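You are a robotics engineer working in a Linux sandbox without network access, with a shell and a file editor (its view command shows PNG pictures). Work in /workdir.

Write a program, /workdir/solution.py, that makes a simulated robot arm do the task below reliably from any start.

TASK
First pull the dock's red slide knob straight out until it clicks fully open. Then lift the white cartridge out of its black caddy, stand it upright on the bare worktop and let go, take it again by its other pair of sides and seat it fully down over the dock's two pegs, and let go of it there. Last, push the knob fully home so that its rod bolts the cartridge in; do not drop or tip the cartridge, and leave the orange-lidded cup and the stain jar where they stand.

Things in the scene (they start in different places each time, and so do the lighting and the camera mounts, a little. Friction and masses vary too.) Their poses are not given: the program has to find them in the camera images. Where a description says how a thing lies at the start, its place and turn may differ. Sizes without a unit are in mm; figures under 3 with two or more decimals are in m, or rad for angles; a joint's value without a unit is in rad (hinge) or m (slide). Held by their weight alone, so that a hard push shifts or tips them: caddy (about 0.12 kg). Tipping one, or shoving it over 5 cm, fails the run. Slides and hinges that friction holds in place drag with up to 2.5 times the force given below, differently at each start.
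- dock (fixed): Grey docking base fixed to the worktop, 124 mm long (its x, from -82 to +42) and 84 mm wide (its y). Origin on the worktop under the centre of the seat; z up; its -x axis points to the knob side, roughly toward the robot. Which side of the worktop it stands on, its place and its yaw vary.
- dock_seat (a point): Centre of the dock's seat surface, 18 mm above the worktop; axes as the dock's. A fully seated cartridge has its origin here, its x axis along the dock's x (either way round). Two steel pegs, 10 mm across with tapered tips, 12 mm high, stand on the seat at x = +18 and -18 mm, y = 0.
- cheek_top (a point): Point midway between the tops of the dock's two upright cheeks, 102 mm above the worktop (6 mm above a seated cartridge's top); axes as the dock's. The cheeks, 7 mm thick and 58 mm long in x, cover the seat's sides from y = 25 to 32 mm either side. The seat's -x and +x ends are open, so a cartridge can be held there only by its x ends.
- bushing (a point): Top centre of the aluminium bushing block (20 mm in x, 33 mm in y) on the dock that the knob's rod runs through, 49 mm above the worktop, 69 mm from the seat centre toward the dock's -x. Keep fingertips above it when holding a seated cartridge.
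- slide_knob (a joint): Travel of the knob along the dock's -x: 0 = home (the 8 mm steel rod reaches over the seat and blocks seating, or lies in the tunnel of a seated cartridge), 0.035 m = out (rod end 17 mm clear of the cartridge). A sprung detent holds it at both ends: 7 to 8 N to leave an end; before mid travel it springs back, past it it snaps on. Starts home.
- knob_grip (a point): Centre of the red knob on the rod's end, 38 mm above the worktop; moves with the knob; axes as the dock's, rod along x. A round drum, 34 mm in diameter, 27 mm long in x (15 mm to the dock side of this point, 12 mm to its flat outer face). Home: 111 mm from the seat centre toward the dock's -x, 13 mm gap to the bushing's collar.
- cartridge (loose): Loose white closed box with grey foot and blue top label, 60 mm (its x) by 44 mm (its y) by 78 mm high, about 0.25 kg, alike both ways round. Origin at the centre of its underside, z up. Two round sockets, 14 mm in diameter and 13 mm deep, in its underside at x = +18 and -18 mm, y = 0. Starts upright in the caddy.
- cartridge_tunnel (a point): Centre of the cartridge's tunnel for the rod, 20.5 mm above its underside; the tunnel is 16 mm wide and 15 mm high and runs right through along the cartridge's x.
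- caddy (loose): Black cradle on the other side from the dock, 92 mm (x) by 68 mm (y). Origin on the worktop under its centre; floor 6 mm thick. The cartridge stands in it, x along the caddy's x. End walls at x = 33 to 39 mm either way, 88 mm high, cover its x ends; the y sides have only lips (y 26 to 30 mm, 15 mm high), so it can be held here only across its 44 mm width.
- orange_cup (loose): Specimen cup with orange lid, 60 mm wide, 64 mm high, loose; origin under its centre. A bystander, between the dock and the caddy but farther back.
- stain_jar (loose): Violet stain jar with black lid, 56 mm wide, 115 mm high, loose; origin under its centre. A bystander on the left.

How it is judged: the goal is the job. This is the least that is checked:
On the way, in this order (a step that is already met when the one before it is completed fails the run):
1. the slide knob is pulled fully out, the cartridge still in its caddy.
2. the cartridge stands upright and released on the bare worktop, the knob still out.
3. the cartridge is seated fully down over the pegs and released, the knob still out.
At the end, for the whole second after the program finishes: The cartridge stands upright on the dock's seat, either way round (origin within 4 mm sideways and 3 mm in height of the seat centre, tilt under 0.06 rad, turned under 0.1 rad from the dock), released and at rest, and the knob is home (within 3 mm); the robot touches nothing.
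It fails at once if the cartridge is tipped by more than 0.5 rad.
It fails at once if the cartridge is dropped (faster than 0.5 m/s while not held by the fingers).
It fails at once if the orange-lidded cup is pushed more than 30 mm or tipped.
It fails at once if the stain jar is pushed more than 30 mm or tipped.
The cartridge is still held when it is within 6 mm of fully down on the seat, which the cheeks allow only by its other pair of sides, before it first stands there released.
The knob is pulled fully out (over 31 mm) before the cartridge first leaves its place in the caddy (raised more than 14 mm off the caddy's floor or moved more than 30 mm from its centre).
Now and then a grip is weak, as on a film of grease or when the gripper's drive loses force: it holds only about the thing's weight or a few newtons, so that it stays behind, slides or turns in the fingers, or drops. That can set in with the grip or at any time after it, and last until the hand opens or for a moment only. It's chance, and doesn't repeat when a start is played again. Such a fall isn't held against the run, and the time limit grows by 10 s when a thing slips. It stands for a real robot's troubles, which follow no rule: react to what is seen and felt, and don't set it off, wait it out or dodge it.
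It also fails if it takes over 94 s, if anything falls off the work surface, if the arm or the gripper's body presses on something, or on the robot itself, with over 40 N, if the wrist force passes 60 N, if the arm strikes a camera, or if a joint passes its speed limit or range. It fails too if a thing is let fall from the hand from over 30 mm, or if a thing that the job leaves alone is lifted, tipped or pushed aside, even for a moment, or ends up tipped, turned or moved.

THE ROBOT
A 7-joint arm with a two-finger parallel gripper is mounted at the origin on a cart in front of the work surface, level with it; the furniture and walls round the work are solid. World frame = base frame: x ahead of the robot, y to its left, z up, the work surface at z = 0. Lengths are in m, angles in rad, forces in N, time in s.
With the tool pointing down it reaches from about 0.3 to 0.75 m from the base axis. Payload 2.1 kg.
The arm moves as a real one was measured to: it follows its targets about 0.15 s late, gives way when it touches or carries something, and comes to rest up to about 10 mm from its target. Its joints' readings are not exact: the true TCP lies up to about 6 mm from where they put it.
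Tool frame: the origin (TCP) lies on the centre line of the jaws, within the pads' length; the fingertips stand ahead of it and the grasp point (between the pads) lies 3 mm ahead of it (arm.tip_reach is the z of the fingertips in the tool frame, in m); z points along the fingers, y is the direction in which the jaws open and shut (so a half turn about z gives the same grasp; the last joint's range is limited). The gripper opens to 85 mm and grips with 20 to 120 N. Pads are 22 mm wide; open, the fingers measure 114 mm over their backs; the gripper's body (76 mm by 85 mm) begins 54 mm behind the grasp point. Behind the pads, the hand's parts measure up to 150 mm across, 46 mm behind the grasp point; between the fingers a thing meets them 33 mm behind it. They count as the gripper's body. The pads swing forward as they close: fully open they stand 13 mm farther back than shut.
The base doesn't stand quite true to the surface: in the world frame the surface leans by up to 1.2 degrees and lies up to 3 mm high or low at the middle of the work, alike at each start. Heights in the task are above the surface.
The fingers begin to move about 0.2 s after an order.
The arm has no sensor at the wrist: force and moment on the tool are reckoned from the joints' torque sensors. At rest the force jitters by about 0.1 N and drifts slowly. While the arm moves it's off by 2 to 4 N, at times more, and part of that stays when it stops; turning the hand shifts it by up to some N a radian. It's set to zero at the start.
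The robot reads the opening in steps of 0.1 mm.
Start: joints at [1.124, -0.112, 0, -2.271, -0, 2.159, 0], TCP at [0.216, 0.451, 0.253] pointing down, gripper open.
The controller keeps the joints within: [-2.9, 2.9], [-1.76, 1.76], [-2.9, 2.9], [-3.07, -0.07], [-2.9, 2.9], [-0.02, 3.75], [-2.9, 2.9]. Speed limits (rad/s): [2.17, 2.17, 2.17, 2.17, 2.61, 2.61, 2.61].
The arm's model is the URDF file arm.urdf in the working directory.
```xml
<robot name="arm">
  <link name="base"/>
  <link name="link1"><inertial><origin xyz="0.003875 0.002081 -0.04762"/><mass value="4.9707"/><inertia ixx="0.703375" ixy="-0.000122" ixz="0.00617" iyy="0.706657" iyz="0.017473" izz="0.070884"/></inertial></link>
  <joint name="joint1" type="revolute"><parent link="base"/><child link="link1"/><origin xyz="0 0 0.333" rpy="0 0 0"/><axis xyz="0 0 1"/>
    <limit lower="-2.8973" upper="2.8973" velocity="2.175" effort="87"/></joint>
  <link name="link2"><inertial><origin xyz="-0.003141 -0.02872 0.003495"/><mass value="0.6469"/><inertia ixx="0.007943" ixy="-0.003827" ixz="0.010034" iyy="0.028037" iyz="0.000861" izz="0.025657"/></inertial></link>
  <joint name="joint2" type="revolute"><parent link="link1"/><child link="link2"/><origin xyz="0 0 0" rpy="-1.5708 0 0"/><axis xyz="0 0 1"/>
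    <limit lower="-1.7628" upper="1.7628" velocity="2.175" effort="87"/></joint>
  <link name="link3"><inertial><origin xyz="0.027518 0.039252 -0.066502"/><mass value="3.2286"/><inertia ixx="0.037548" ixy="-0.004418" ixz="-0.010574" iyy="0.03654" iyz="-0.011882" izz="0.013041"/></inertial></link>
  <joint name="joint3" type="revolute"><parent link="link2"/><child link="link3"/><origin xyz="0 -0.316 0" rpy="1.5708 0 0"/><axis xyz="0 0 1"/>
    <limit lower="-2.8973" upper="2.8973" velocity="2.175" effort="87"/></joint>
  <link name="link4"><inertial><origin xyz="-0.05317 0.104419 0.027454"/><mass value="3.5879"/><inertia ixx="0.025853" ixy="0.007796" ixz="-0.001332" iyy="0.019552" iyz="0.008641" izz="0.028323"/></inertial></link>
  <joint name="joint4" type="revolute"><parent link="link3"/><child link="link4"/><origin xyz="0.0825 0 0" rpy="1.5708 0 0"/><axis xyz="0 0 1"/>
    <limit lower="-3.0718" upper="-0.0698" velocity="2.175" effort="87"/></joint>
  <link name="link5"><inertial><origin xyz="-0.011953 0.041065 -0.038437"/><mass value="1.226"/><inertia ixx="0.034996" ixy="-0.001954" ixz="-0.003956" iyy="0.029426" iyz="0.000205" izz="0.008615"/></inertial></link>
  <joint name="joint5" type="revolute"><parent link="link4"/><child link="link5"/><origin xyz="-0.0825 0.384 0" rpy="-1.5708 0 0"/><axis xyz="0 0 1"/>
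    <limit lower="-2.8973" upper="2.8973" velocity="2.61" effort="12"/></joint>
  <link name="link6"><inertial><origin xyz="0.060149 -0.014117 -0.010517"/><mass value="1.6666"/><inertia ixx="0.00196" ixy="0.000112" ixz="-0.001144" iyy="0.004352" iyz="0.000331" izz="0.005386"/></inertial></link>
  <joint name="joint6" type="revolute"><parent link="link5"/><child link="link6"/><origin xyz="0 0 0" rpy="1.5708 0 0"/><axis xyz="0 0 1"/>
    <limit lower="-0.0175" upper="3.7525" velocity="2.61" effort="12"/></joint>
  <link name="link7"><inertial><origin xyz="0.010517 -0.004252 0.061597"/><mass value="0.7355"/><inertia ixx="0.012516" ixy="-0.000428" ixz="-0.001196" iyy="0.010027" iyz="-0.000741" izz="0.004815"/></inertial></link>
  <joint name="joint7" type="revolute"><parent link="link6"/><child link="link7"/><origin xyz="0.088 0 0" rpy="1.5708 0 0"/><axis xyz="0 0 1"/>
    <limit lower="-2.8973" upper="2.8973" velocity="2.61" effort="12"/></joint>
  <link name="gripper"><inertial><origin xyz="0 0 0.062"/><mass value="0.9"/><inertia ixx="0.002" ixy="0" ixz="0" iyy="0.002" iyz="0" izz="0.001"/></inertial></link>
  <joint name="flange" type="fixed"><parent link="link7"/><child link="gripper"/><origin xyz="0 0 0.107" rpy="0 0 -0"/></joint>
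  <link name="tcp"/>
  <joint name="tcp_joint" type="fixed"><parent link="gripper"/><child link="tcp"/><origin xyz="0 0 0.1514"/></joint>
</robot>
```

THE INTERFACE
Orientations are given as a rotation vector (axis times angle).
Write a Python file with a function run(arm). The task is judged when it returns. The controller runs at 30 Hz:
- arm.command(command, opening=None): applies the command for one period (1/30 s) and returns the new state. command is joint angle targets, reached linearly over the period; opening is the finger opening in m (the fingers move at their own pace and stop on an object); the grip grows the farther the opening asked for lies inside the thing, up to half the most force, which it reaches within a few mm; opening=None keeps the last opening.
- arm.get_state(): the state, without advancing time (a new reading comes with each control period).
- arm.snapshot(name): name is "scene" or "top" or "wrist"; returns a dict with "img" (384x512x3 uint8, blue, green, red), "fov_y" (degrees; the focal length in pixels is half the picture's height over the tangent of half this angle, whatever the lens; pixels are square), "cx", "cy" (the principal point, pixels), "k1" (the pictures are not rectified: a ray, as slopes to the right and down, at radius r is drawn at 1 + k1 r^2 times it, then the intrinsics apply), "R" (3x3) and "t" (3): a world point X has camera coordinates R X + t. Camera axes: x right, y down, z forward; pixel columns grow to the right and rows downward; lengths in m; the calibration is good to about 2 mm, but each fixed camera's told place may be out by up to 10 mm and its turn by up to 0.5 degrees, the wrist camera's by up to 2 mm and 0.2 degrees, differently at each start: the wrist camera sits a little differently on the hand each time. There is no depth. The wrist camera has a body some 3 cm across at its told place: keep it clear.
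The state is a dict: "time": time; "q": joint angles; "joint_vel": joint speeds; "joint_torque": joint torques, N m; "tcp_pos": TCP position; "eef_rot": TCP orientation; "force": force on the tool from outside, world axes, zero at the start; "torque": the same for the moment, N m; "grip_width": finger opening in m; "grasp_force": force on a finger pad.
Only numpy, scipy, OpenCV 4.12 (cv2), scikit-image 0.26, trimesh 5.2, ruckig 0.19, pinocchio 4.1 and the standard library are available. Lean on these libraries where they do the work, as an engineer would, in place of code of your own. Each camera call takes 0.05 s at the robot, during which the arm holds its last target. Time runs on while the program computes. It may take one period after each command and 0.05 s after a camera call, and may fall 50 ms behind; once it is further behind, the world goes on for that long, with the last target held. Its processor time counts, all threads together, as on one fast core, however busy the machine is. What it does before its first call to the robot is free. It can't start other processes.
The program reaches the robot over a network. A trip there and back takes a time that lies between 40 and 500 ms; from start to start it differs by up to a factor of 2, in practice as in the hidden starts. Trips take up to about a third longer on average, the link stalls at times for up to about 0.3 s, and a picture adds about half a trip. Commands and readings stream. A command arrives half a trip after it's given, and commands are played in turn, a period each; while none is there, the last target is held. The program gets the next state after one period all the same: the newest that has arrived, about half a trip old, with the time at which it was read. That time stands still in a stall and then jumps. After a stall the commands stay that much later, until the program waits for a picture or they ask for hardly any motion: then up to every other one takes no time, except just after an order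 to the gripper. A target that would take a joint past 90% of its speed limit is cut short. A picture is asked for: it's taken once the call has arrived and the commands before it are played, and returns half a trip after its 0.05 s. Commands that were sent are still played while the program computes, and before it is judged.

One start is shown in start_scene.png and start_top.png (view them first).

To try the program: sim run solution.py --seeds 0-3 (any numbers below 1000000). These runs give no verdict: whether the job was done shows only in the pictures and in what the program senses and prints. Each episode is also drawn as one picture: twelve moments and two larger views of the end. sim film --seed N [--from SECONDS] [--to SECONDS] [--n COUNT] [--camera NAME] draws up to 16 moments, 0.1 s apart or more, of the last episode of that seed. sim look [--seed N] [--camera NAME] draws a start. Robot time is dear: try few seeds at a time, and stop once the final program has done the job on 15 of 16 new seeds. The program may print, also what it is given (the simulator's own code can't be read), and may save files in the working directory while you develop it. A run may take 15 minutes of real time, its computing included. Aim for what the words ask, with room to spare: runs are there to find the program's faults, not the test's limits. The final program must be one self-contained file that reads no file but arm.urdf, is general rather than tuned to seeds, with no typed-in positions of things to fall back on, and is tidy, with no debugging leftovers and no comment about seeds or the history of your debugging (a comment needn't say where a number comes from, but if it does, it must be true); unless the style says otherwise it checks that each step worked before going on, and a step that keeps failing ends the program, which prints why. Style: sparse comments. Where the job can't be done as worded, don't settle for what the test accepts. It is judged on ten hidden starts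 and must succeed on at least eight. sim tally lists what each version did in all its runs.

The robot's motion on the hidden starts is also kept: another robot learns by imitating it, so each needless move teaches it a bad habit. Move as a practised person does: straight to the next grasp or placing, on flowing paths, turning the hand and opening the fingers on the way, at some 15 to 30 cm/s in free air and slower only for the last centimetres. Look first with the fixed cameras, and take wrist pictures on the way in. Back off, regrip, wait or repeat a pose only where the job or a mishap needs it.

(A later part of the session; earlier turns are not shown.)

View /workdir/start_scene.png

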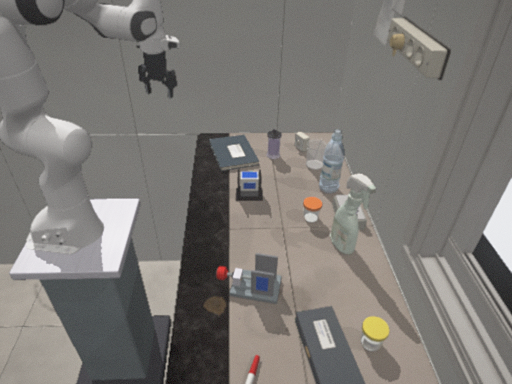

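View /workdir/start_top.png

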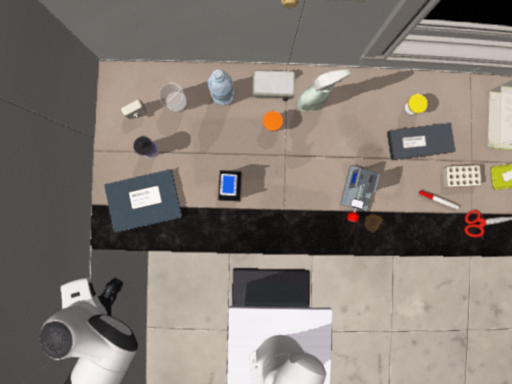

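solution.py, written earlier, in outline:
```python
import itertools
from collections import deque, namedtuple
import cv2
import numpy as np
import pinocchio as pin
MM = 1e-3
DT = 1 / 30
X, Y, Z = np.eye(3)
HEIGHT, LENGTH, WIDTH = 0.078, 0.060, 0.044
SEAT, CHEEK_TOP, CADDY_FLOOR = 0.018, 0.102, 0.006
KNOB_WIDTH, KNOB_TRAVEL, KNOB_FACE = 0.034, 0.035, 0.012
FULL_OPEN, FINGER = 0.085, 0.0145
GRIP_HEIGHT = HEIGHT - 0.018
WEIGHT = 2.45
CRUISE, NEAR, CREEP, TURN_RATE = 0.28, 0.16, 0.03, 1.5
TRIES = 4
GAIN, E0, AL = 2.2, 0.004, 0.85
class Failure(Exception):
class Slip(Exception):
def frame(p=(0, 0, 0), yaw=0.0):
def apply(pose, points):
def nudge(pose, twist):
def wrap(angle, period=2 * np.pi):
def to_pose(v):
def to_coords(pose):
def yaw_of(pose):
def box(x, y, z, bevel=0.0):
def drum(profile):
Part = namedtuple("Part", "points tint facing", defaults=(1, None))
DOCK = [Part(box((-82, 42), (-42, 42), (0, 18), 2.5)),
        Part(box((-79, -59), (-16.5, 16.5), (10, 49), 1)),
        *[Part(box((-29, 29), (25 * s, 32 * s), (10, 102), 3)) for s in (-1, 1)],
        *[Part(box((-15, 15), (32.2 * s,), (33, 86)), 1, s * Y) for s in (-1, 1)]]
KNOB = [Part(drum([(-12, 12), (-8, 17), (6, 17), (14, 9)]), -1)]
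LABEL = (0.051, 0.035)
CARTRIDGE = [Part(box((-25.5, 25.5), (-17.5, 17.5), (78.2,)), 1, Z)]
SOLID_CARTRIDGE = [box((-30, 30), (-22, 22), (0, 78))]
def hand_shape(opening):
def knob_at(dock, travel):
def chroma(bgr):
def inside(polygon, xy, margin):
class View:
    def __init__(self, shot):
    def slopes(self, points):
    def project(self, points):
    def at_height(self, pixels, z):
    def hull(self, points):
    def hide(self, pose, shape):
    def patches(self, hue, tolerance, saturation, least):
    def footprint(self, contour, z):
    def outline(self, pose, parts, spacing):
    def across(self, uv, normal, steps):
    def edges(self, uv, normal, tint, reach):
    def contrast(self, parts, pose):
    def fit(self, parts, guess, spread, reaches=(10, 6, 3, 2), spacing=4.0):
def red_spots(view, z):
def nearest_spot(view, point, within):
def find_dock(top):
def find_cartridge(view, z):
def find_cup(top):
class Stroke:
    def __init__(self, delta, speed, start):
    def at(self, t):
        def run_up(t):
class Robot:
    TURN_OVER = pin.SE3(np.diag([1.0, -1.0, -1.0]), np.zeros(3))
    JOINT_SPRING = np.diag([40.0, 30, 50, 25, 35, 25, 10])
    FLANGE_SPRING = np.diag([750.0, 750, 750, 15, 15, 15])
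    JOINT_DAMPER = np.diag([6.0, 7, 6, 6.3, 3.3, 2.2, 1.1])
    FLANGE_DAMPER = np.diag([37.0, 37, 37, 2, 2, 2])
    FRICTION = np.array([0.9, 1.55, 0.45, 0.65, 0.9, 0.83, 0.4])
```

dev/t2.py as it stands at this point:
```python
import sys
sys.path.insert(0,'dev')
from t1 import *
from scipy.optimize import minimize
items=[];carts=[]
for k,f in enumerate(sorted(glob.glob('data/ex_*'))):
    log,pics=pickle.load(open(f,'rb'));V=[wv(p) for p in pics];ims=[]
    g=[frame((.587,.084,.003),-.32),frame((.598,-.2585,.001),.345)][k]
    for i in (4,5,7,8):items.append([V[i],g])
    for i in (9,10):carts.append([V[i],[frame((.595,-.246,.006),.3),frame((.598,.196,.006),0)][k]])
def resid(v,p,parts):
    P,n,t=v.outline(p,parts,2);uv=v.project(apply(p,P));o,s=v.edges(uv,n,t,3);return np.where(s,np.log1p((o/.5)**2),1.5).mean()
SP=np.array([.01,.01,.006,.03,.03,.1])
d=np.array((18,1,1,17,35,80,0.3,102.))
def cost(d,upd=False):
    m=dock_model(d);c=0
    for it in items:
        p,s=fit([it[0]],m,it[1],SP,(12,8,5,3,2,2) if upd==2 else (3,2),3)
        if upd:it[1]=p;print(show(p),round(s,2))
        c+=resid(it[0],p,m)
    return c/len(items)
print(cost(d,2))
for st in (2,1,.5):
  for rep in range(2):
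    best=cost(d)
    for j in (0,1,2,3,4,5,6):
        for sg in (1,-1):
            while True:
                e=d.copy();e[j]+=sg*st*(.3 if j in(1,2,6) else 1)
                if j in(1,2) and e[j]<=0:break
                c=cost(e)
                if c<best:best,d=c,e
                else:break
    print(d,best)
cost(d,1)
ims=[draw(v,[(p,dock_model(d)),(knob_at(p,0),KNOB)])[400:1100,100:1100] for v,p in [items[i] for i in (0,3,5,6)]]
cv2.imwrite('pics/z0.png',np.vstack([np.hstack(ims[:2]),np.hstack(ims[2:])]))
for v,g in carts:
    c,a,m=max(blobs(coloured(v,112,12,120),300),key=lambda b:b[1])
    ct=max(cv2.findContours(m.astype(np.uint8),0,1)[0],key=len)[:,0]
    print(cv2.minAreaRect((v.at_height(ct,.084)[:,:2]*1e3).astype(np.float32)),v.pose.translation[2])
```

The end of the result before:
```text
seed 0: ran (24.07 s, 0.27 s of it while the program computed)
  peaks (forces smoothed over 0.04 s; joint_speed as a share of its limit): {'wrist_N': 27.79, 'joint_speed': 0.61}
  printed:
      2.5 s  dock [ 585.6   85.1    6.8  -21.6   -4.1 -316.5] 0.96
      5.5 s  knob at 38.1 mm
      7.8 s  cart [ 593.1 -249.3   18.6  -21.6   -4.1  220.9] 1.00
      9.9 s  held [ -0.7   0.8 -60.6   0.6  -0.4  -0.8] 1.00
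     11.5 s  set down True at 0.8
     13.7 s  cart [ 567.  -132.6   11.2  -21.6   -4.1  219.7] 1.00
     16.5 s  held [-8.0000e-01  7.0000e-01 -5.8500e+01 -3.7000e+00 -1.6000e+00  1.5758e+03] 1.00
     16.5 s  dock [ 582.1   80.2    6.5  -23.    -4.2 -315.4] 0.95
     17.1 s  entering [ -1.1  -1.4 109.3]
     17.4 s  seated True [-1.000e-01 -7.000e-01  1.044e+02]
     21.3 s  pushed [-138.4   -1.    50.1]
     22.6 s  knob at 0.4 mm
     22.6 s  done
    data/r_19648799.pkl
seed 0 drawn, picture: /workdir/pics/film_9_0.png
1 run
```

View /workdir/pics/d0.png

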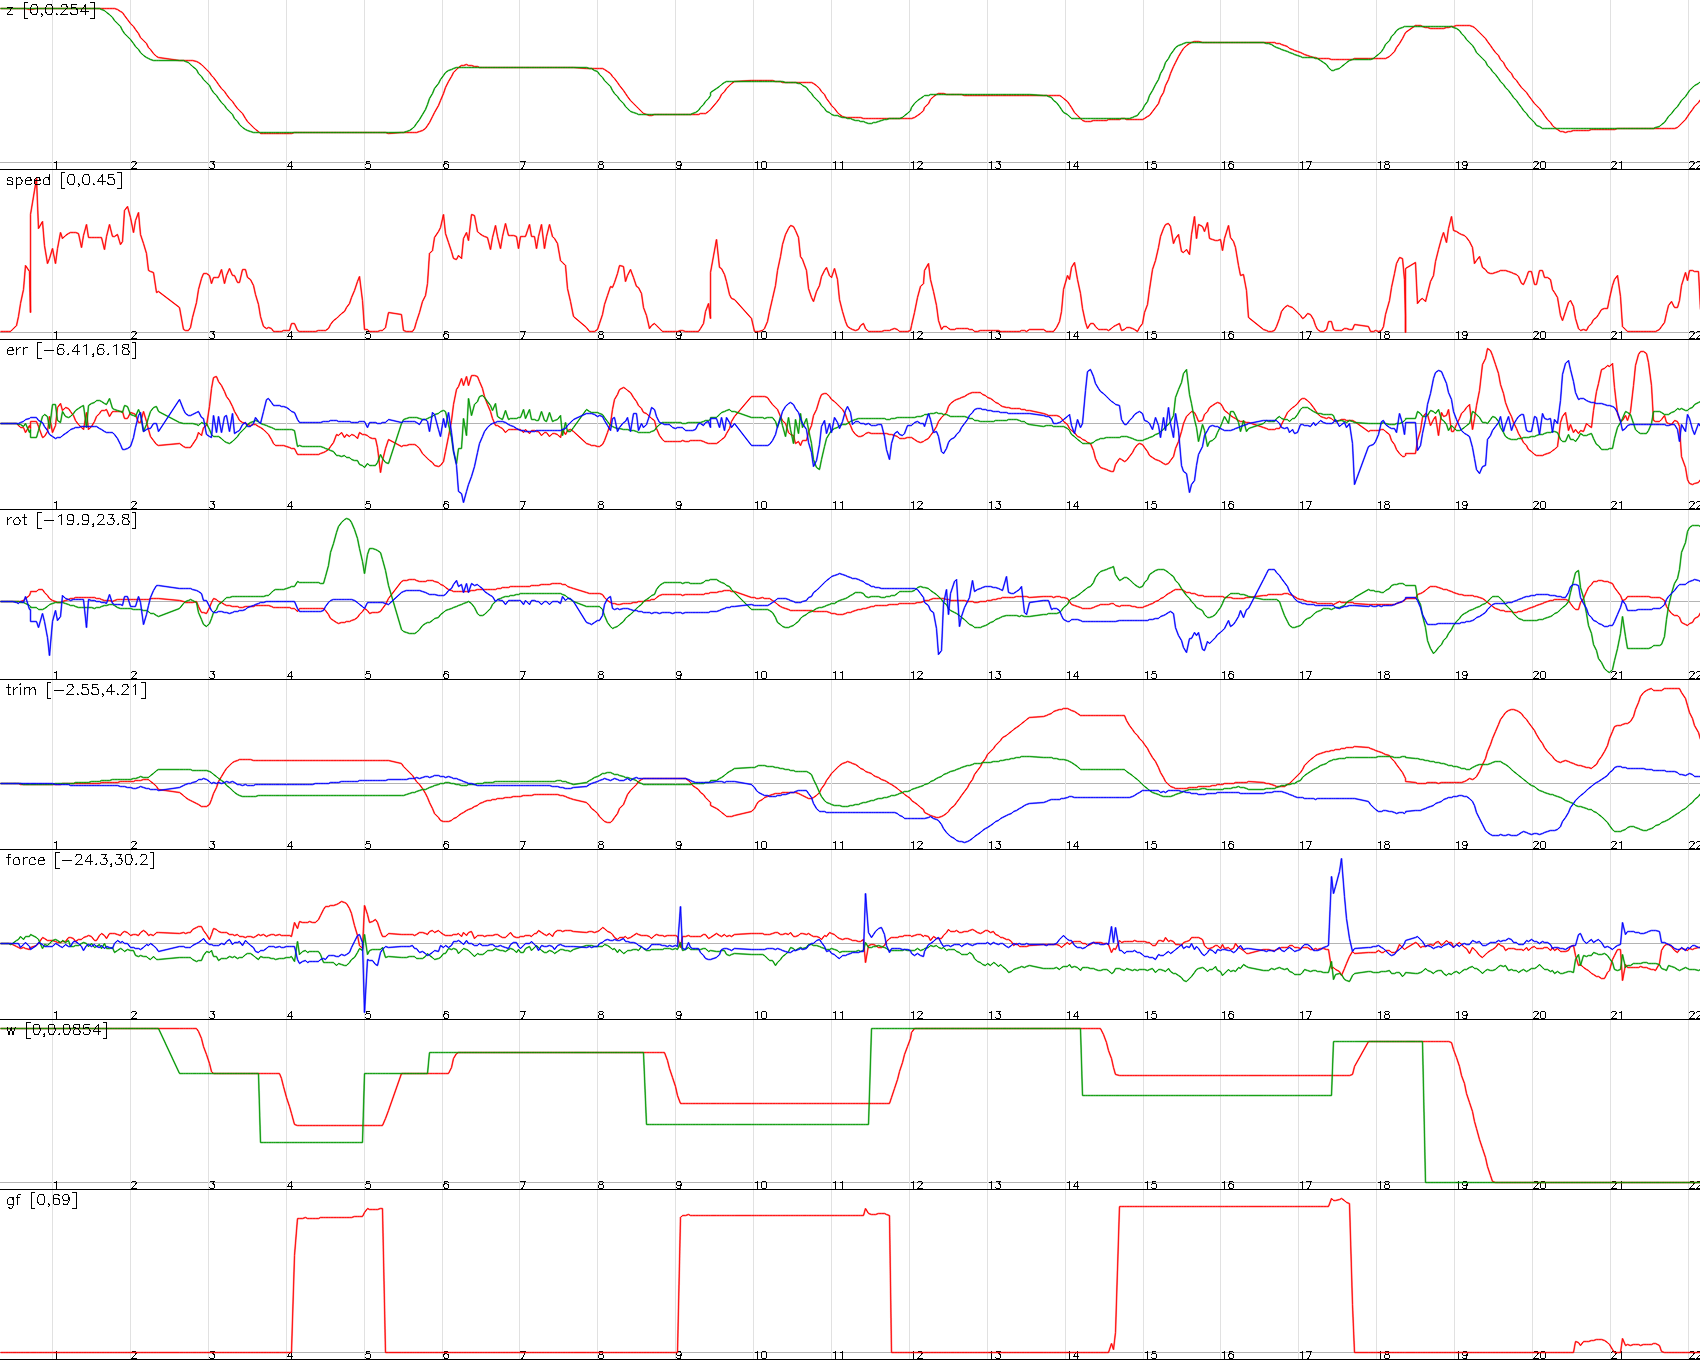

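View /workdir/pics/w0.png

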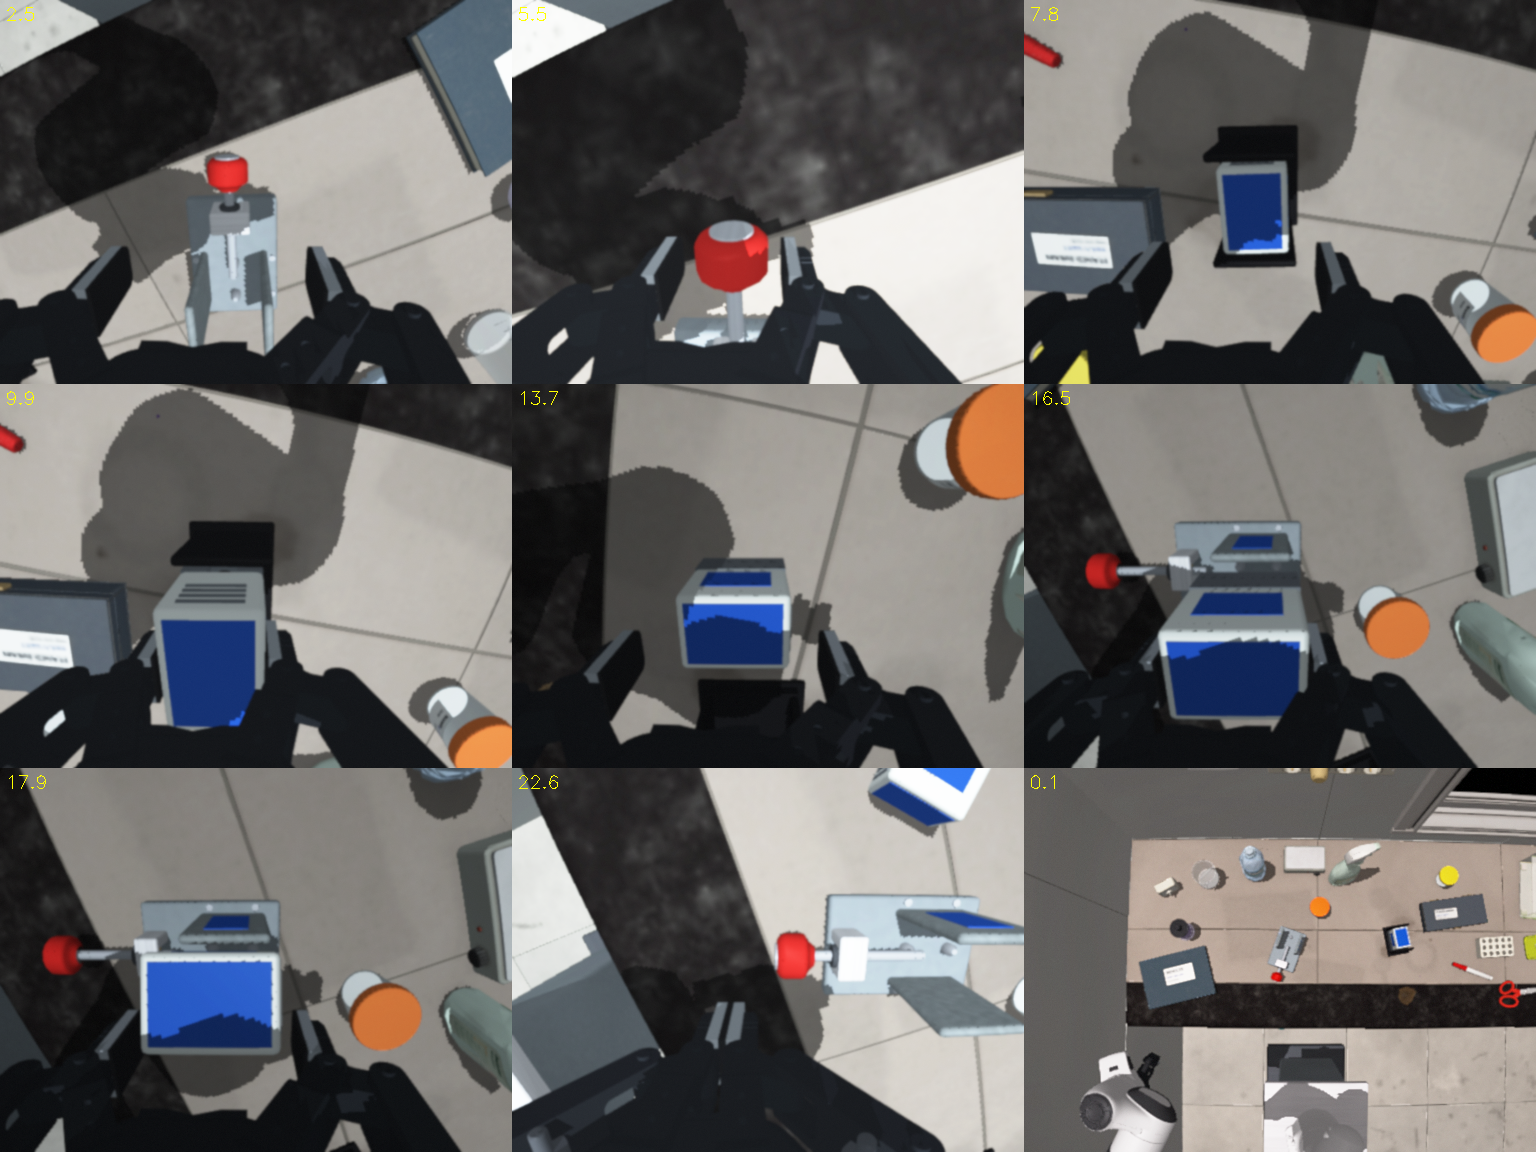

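```bash
cd /workdir; cat > dev/lib.py <<'E'
import sys,pickle,glob;sys.path[:0]=['.','dev']
from solution import *
np.set_printoptions(precision=2,suppress=True,linewidth=170)
def load(f):
    pics=pickle.load(open(f,'rb'))[1];V=[];mount=None
    for p in pics:
        v=View(p);s=p['state'];v.t=s['time'];v.name=p['name']
        if p['name']=='wrist':
            if mount is None:mount=v.from_world*pin.SE3(pin.exp3(s['eef_rot']),s['tcp_pos'])*Robot.TURN_OVER
            v.hand=v.pose*mount;v.hide(v.hand,hand_shape(s['grip_width']))
        V.append(v)
    return V
def draw(v,items,k=4):
    im=np.clip(v.bgr*240/np.percentile(v.img[130:330,150:330],97),0,255).astype(np.uint8)
    im=cv2.resize(im,None,fx=k,fy=k,interpolation=cv2.INTER_CUBIC)
    for pose,parts in items:
        P,n,t=v.outline(pose,parts,3);uv=v.project(apply(pose,P))
        for u in uv:cv2.circle(im,tuple(np.round((u+.5)*k-.5).astype(int)),1,(0,255,0),-1)
    return im
def C(v):return to_pose(np.array(v)*MM)
def S(p):return to_coords(p)/MM
E
cat > dev/t3.py <<'E'
from lib import *
V=load('data/r_19648799.pkl')
def cm(d):return [Part(box((-30,30),(-22,22),(0,78),d[0])),Part(box((-d[1],d[1]),(-d[2],d[2]),(78.2,)),1,Z)]+[Part(box((-d[3],d[3]),(22.2*s,),(d[4],d[5])),1,s*Y) for s in(-1,1)]
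d=np.array([2,26,18,20,38,64.])
items=[[V[6],C([567,-132.6,11.2,-21.6,-4,219.7])],[V[7],V[7].hand*C([-.8,.7,-58.5,0,0,1575])],[V[5],V[5].hand*C([-.7,.8,-60.6,0,0,0])]]
ims=[]
for v,g in items:
    p,s=v.fit(cm(d)[:2],g,(5,5,5,30,30,30),(6,4,3,2,2),2);print(S(v.hand.actInv(p)),s)
    ims.append(draw(v,[(p,cm(d))])[500:1450,500:1400])
    for c in v.patches(112,12,120,200):
        r=p.actInv(v.pose.translation);R=np.array([p.actInv(x) for x in v.at_height(c,0.)])-r
        y=np.sign(r[1])*.0222;X_=r+R*((y-r[1])/R[:,1:2]);print(X_.min(0)/MM,X_.max(0)/MM)
v=V[7];c=chroma(v.bgr);ims.append(cv2.resize(np.repeat(np.clip(128+c*700,0,255).astype(np.uint8)[...,None],3,2),None,fx=4,fy=4)[500:1450,500:1400])
cv2.imwrite('pics/z0.png',np.vstack([np.hstack(ims[:2]),np.hstack(ims[2:])]))
E
python dev/t3.py
```

View /workdir/pics/z0.png

```text
[   2.42    0.56 -101.73   -3.61    3.46 1568.65] 0.8356164383561644
[-22.44  22.2   88.01] [ 24.8   22.2  136.68]
[-19.72  22.2   37.36] [19.82 22.2  61.75]
[  -0.31   -0.18  -60.56  -10.44   12.   1575.07] 0.6745283018867925
[-22.17  22.2   85.44] [ 24.6   22.2  120.51]
[-19.63  22.2   38.67] [19.68 22.2  63.04]
[ -18.09   22.2  -105.81] [ 14.09  22.2  -53.3 ]
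[ -3.46   2.99 -56.41   5.06  12.24  -0.18] 0.5064102564102564
[-1699.69    22.2  -8216.06] [6820.76   22.2  2128.09]
```

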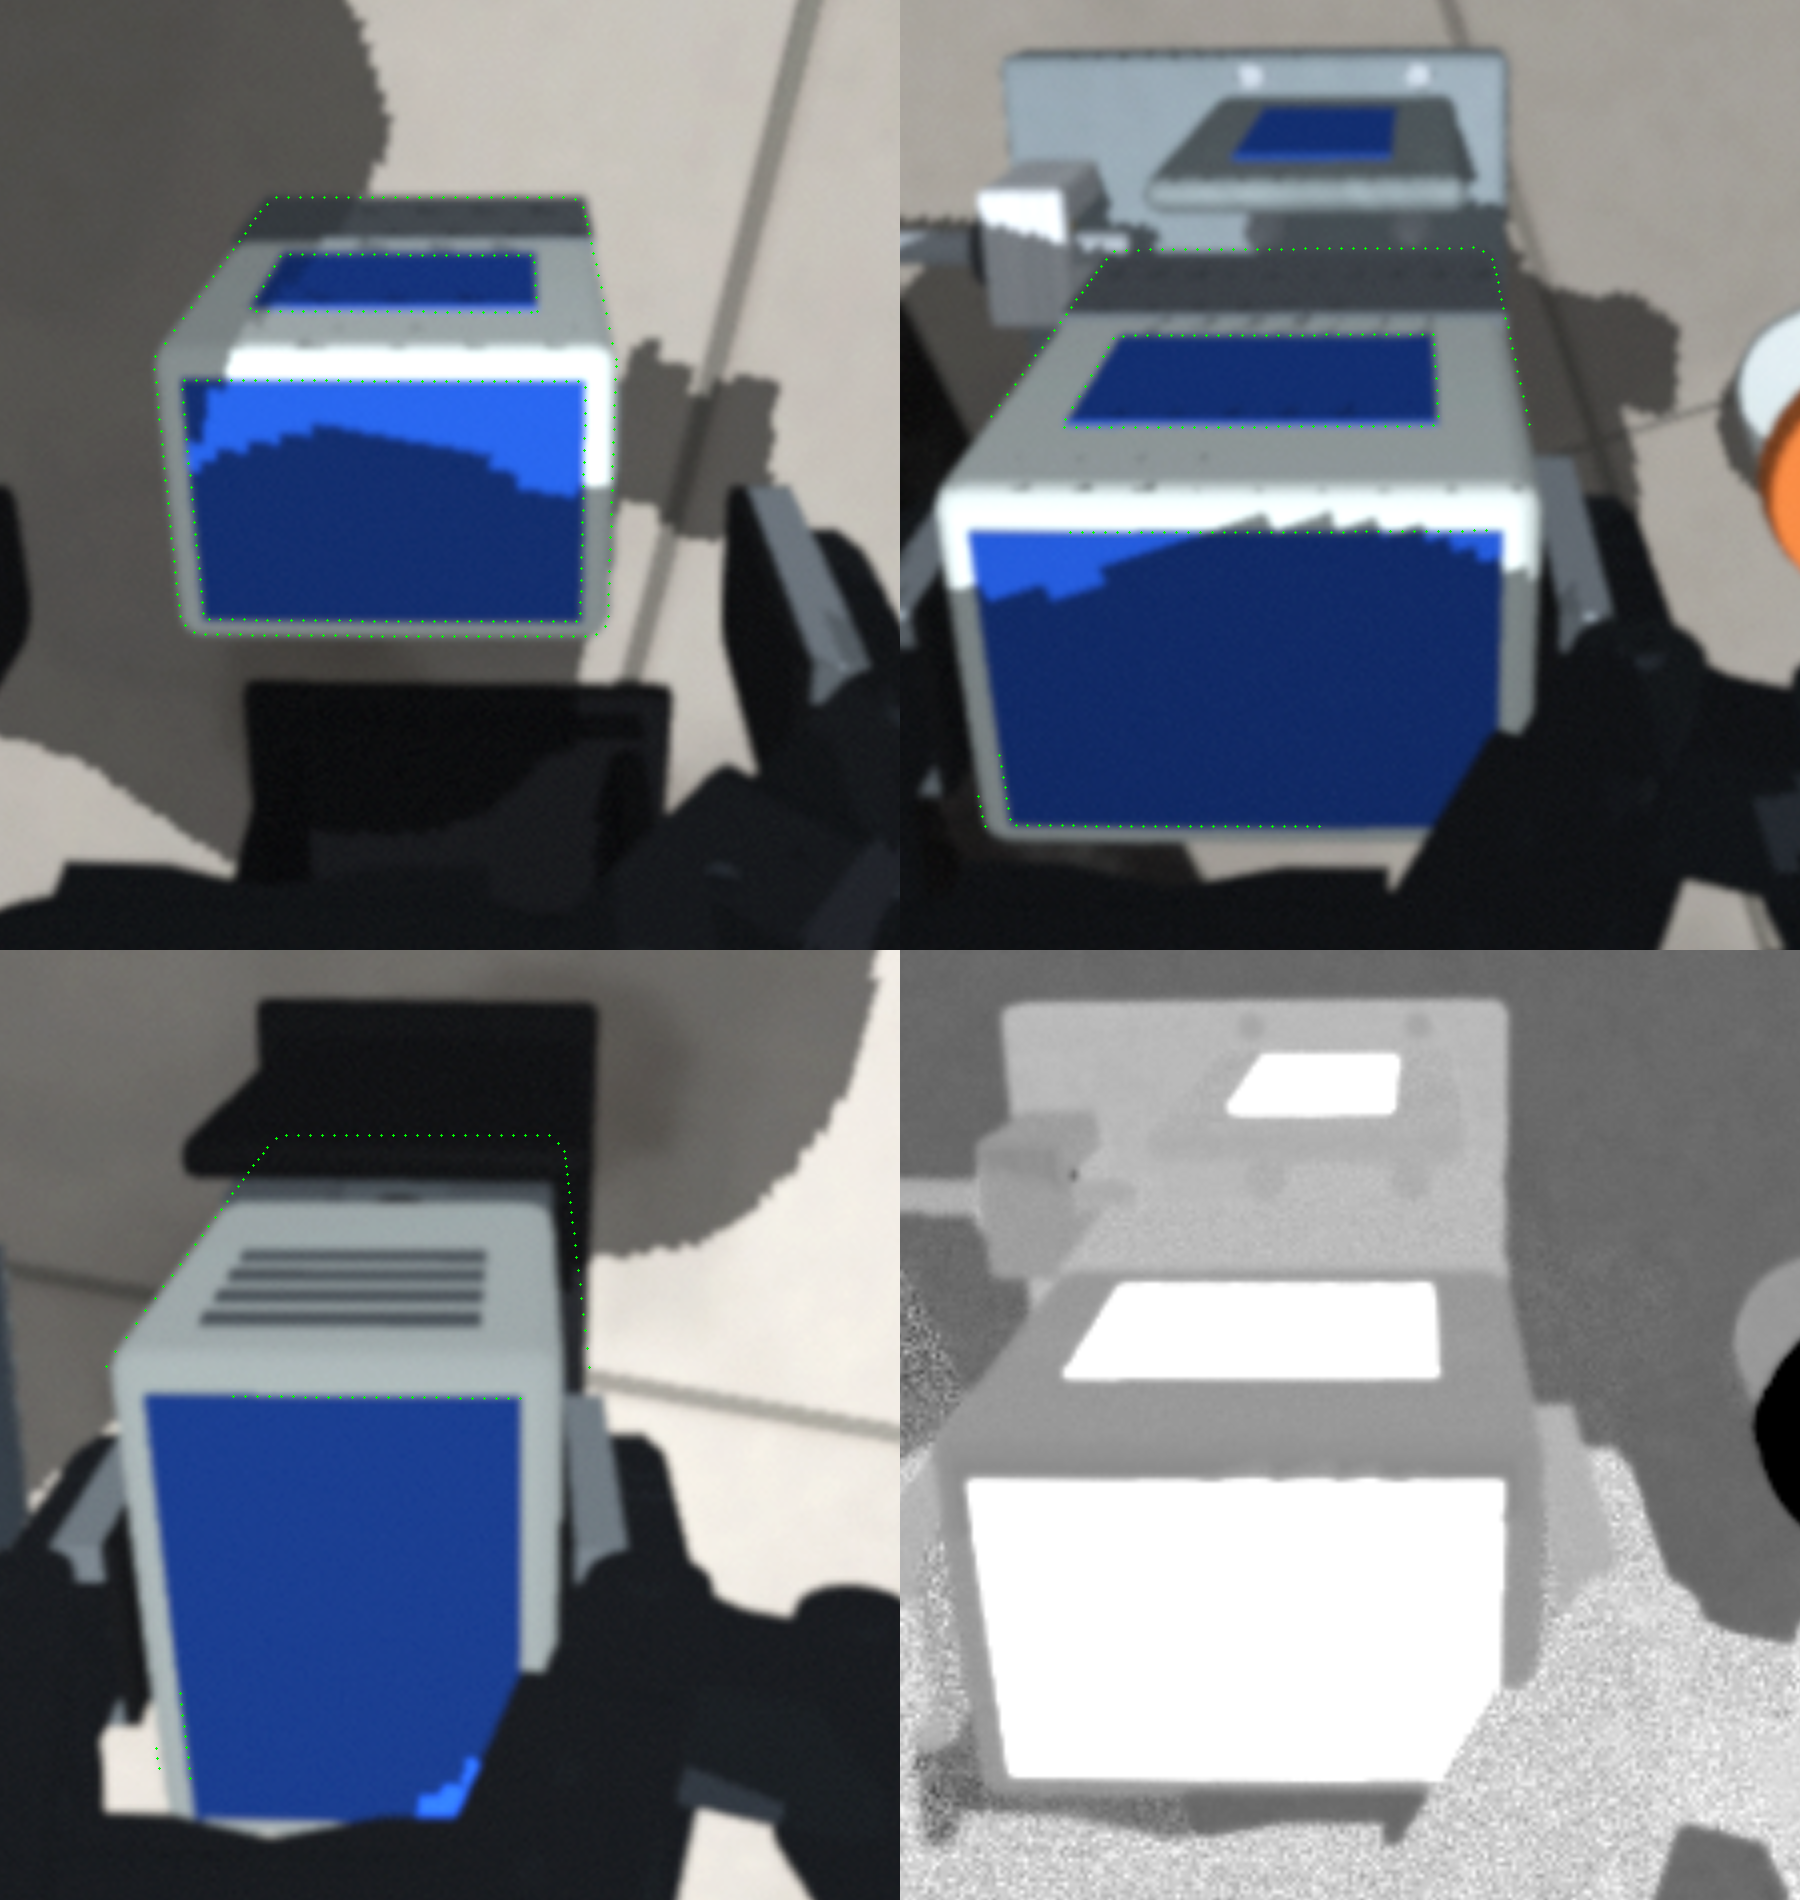

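```bash
cd /workdir; cat > dev/t3.py <<'E'
from lib import *
V=load('data/r_19648799.pkl');E=[load(f) for f in sorted(glob.glob('data/ex_*'))]
def cm(d):return [Part(box((-30,30),(-22,22),(0,78),d[0])),Part(box((-d[1],d[1]),(-d[2],d[2]),(78.2,)),1,Z)]+[Part(box((-d[3],d[3]),(22.2*s,),(d[4],d[5])),1,s*Y) for s in(-1,1)]
def resid(v,p,parts):
    P,n,t=v.outline(p,parts,1.5);uv=v.project(apply(p,P));o,s=v.edges(uv,n,t,3);return np.where(s,np.log1p((o/.4)**2),1.5).mean()
def opt(d,cost,js):
  for st in (1,.5,.25,.1):
    for rep in range(2):
      best=cost(d)
      for j in js:
        for sg in (1,-1):
            while True:
                e=d.copy();e[j]+=sg*st;c=cost(e)
                if c<best and e[j]>0:best,d=c,e
                else:break
    print(d,round(best,3))
  return d
hid=V[7].hidden
for i in (5,7):V[i].hidden=[]
items=[[V[6],C([567,-132.6,9,-21.6,-4,219.7]),0],[V[7],V[7].hand*C([-.3,0,-60.5,0,0,1575]),1]]
def cost(d,pr=0):
    c=0
    for it in items:
        m=cm(d)[it[2]:];p,s=it[0].fit(m,it[1],(5,5,5,40,40,30),(4,2,2),2);c+=resid(it[0],p,m)
        if pr:it[1]=p;print(S(it[0].hand.actInv(p)),S(p),s)
    return c
d=np.array([2,26,18,20,38,63.5]);cost(d,1);d=opt(d,cost,range(6));cost(d,1)
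cart=items[1][1]
def dm(d):return [Part(box((-82, 42), (-42, 42), (0, 18), d[0])),Part(box((-79, -59), (-16.5, 16.5), (10, 49), 1)),
        *[Part(box((-29, 29), (25 * s, 32 * s), (10, 102), d[1])) for s in (-1, 1)],*[Part(box((-d[2], d[2]), (32.2 * s,), (d[3], d[4])), 1, s * Y) for s in (-1, 1)]]
V[7].hidden=hid;V[7].hide(cart,SOLID_CARTRIDGE)
g=[C([584,82,7,-22,-4,-316]),C([593,-261,8,-22,5,336])]
items=[[E[k][i],g[k]] for k in (0,1) for i in (4,5,7,8)]+[[V[2],g[0]],[V[7],g[0]]]
def cost(d,pr=0):
    c=0;m=dm(d)
    for it in items:
        p,s=it[0].fit(m,it[1],(5,5,5,40,40,30),(8,5,3,2,2) if pr else (2,2),2);c+=resid(it[0],p,m)
        if pr:it[1]=p;print(S(p),round(s,2))
    return c
d=np.array([2.5,3,15,33,86]);cost(d,1);print(S(items[-1][1].actInv(cart)));d=opt(d,cost,range(5));cost(d,1);print(S(items[-1][1].actInv(cart)))
old=C([582.1,80.2,6.5,-23,-4.2,-315.4]).actInv(V[7].hand*C([-.8,.7,-58.5,-3.7,-1.6,1575.8]));print('old',S(old))
cv2.imwrite('pics/z0.png',np.hstack([draw(v,[(p,dm(d))])[450:1400,300:1300] for v,p in (items[-1],items[3])]))
E
python dev/t3.py
```

View /workdir/pics/z0.png

```text
[   2.24    0.68 -101.71   -1.93    5.39 1569.25] [ 566.61 -134.01    8.25  -16.11    1.15  216.43] 0.8415178571428571
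[   0.36    0.62  -60.93    2.92    6.77 1580.8 ] [ 585.73   88.5   135.68  -17.4    -9.67 -310.63] 0.9371069182389937
[ 2.  26.  18.  20.  37.  63.5] 1.095
[ 1.5 26.  18.  20.  36.5 63. ] 0.991
[ 1.5 26.  18.  20.  36.5 63. ] 0.991
[ 1.5 26.  18.  20.  36.5 63. ] 0.991
[   2.84    0.69 -102.25   -1.25    1.39 1570.88] [ 566.75 -134.61    7.73  -19.86   -0.38  218.07] 0.9420935412026726
[   1.53   -0.32  -61.56   -8.69   -2.28 1573.11] [ 584.48   87.67  135.06  -22.32    4.2  -318.49] 0.939873417721519
[ 585.69   84.32    7.15  -25.14   -2.26 -316.85] 0.96
[ 585.62   86.19    6.83  -24.3    -6.1  -315.02] 0.98
[ 583.35   79.77    6.72  -27.35   -4.86 -318.37] 0.97
[ 583.21   81.06    7.41  -31.34   -2.78 -317.04] 0.87
[ 594.7  -261.17    7.84  -21.54    1.38  334.25] 0.94
[ 595.64 -259.41    8.48  -16.57   -5.62  338.48] 0.92
[ 590.48 -263.22    9.08  -24.81    0.52  334.11] 0.97
[ 591.05 -262.01    9.39  -22.14   -1.23  335.47] 0.96
[ 585.62   85.09    6.85  -23.08   -5.92 -316.53] 0.95
[ 582.38   80.06    7.2   -30.08  -14.06 -314.68] 0.96
[  2.54   4.78 128.     1.72  19.76  -3.59]
[ 3.5  4.  15.  32.  85. ] 3.641
[ 3.5  4.5 15.  32.5 85.5] 3.574
[ 3.5   4.5  15.   32.75 85.5 ] 3.569
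[ 3.5   4.5  15.1  32.85 85.5 ] 3.549
[ 585.26   84.52    8.56  -28.24  -11.88 -316.31] 0.95
[ 585.08   86.44    8.24  -26.74  -14.67 -314.3 ] 0.97
[ 583.47   80.17    7.53  -24.06   -5.89 -318.74] 0.95
[ 583.34   81.34    7.25  -25.61   -4.9  -317.84] 0.93
[ 594.13 -261.1     9.49  -18.69   -3.84  337.18] 0.95
[ 594.96 -259.45   10.11  -12.89  -11.64  339.24] 0.91
[ 590.47 -263.18    9.86  -22.29    3.69  333.72] 0.96
[ 591.02 -261.93   10.39  -18.48    0.72  335.66] 0.91
[ 585.17   85.34    8.23  -24.7   -14.34 -314.93] 0.94
[ 582.43   80.31    7.72  -26.71  -12.35 -314.56] 0.94
[  2.22   4.88 127.46  -0.95  17.1   -3.74]
old [  2.4    7.52 131.75  -1.31   3.2   -0.31]
```

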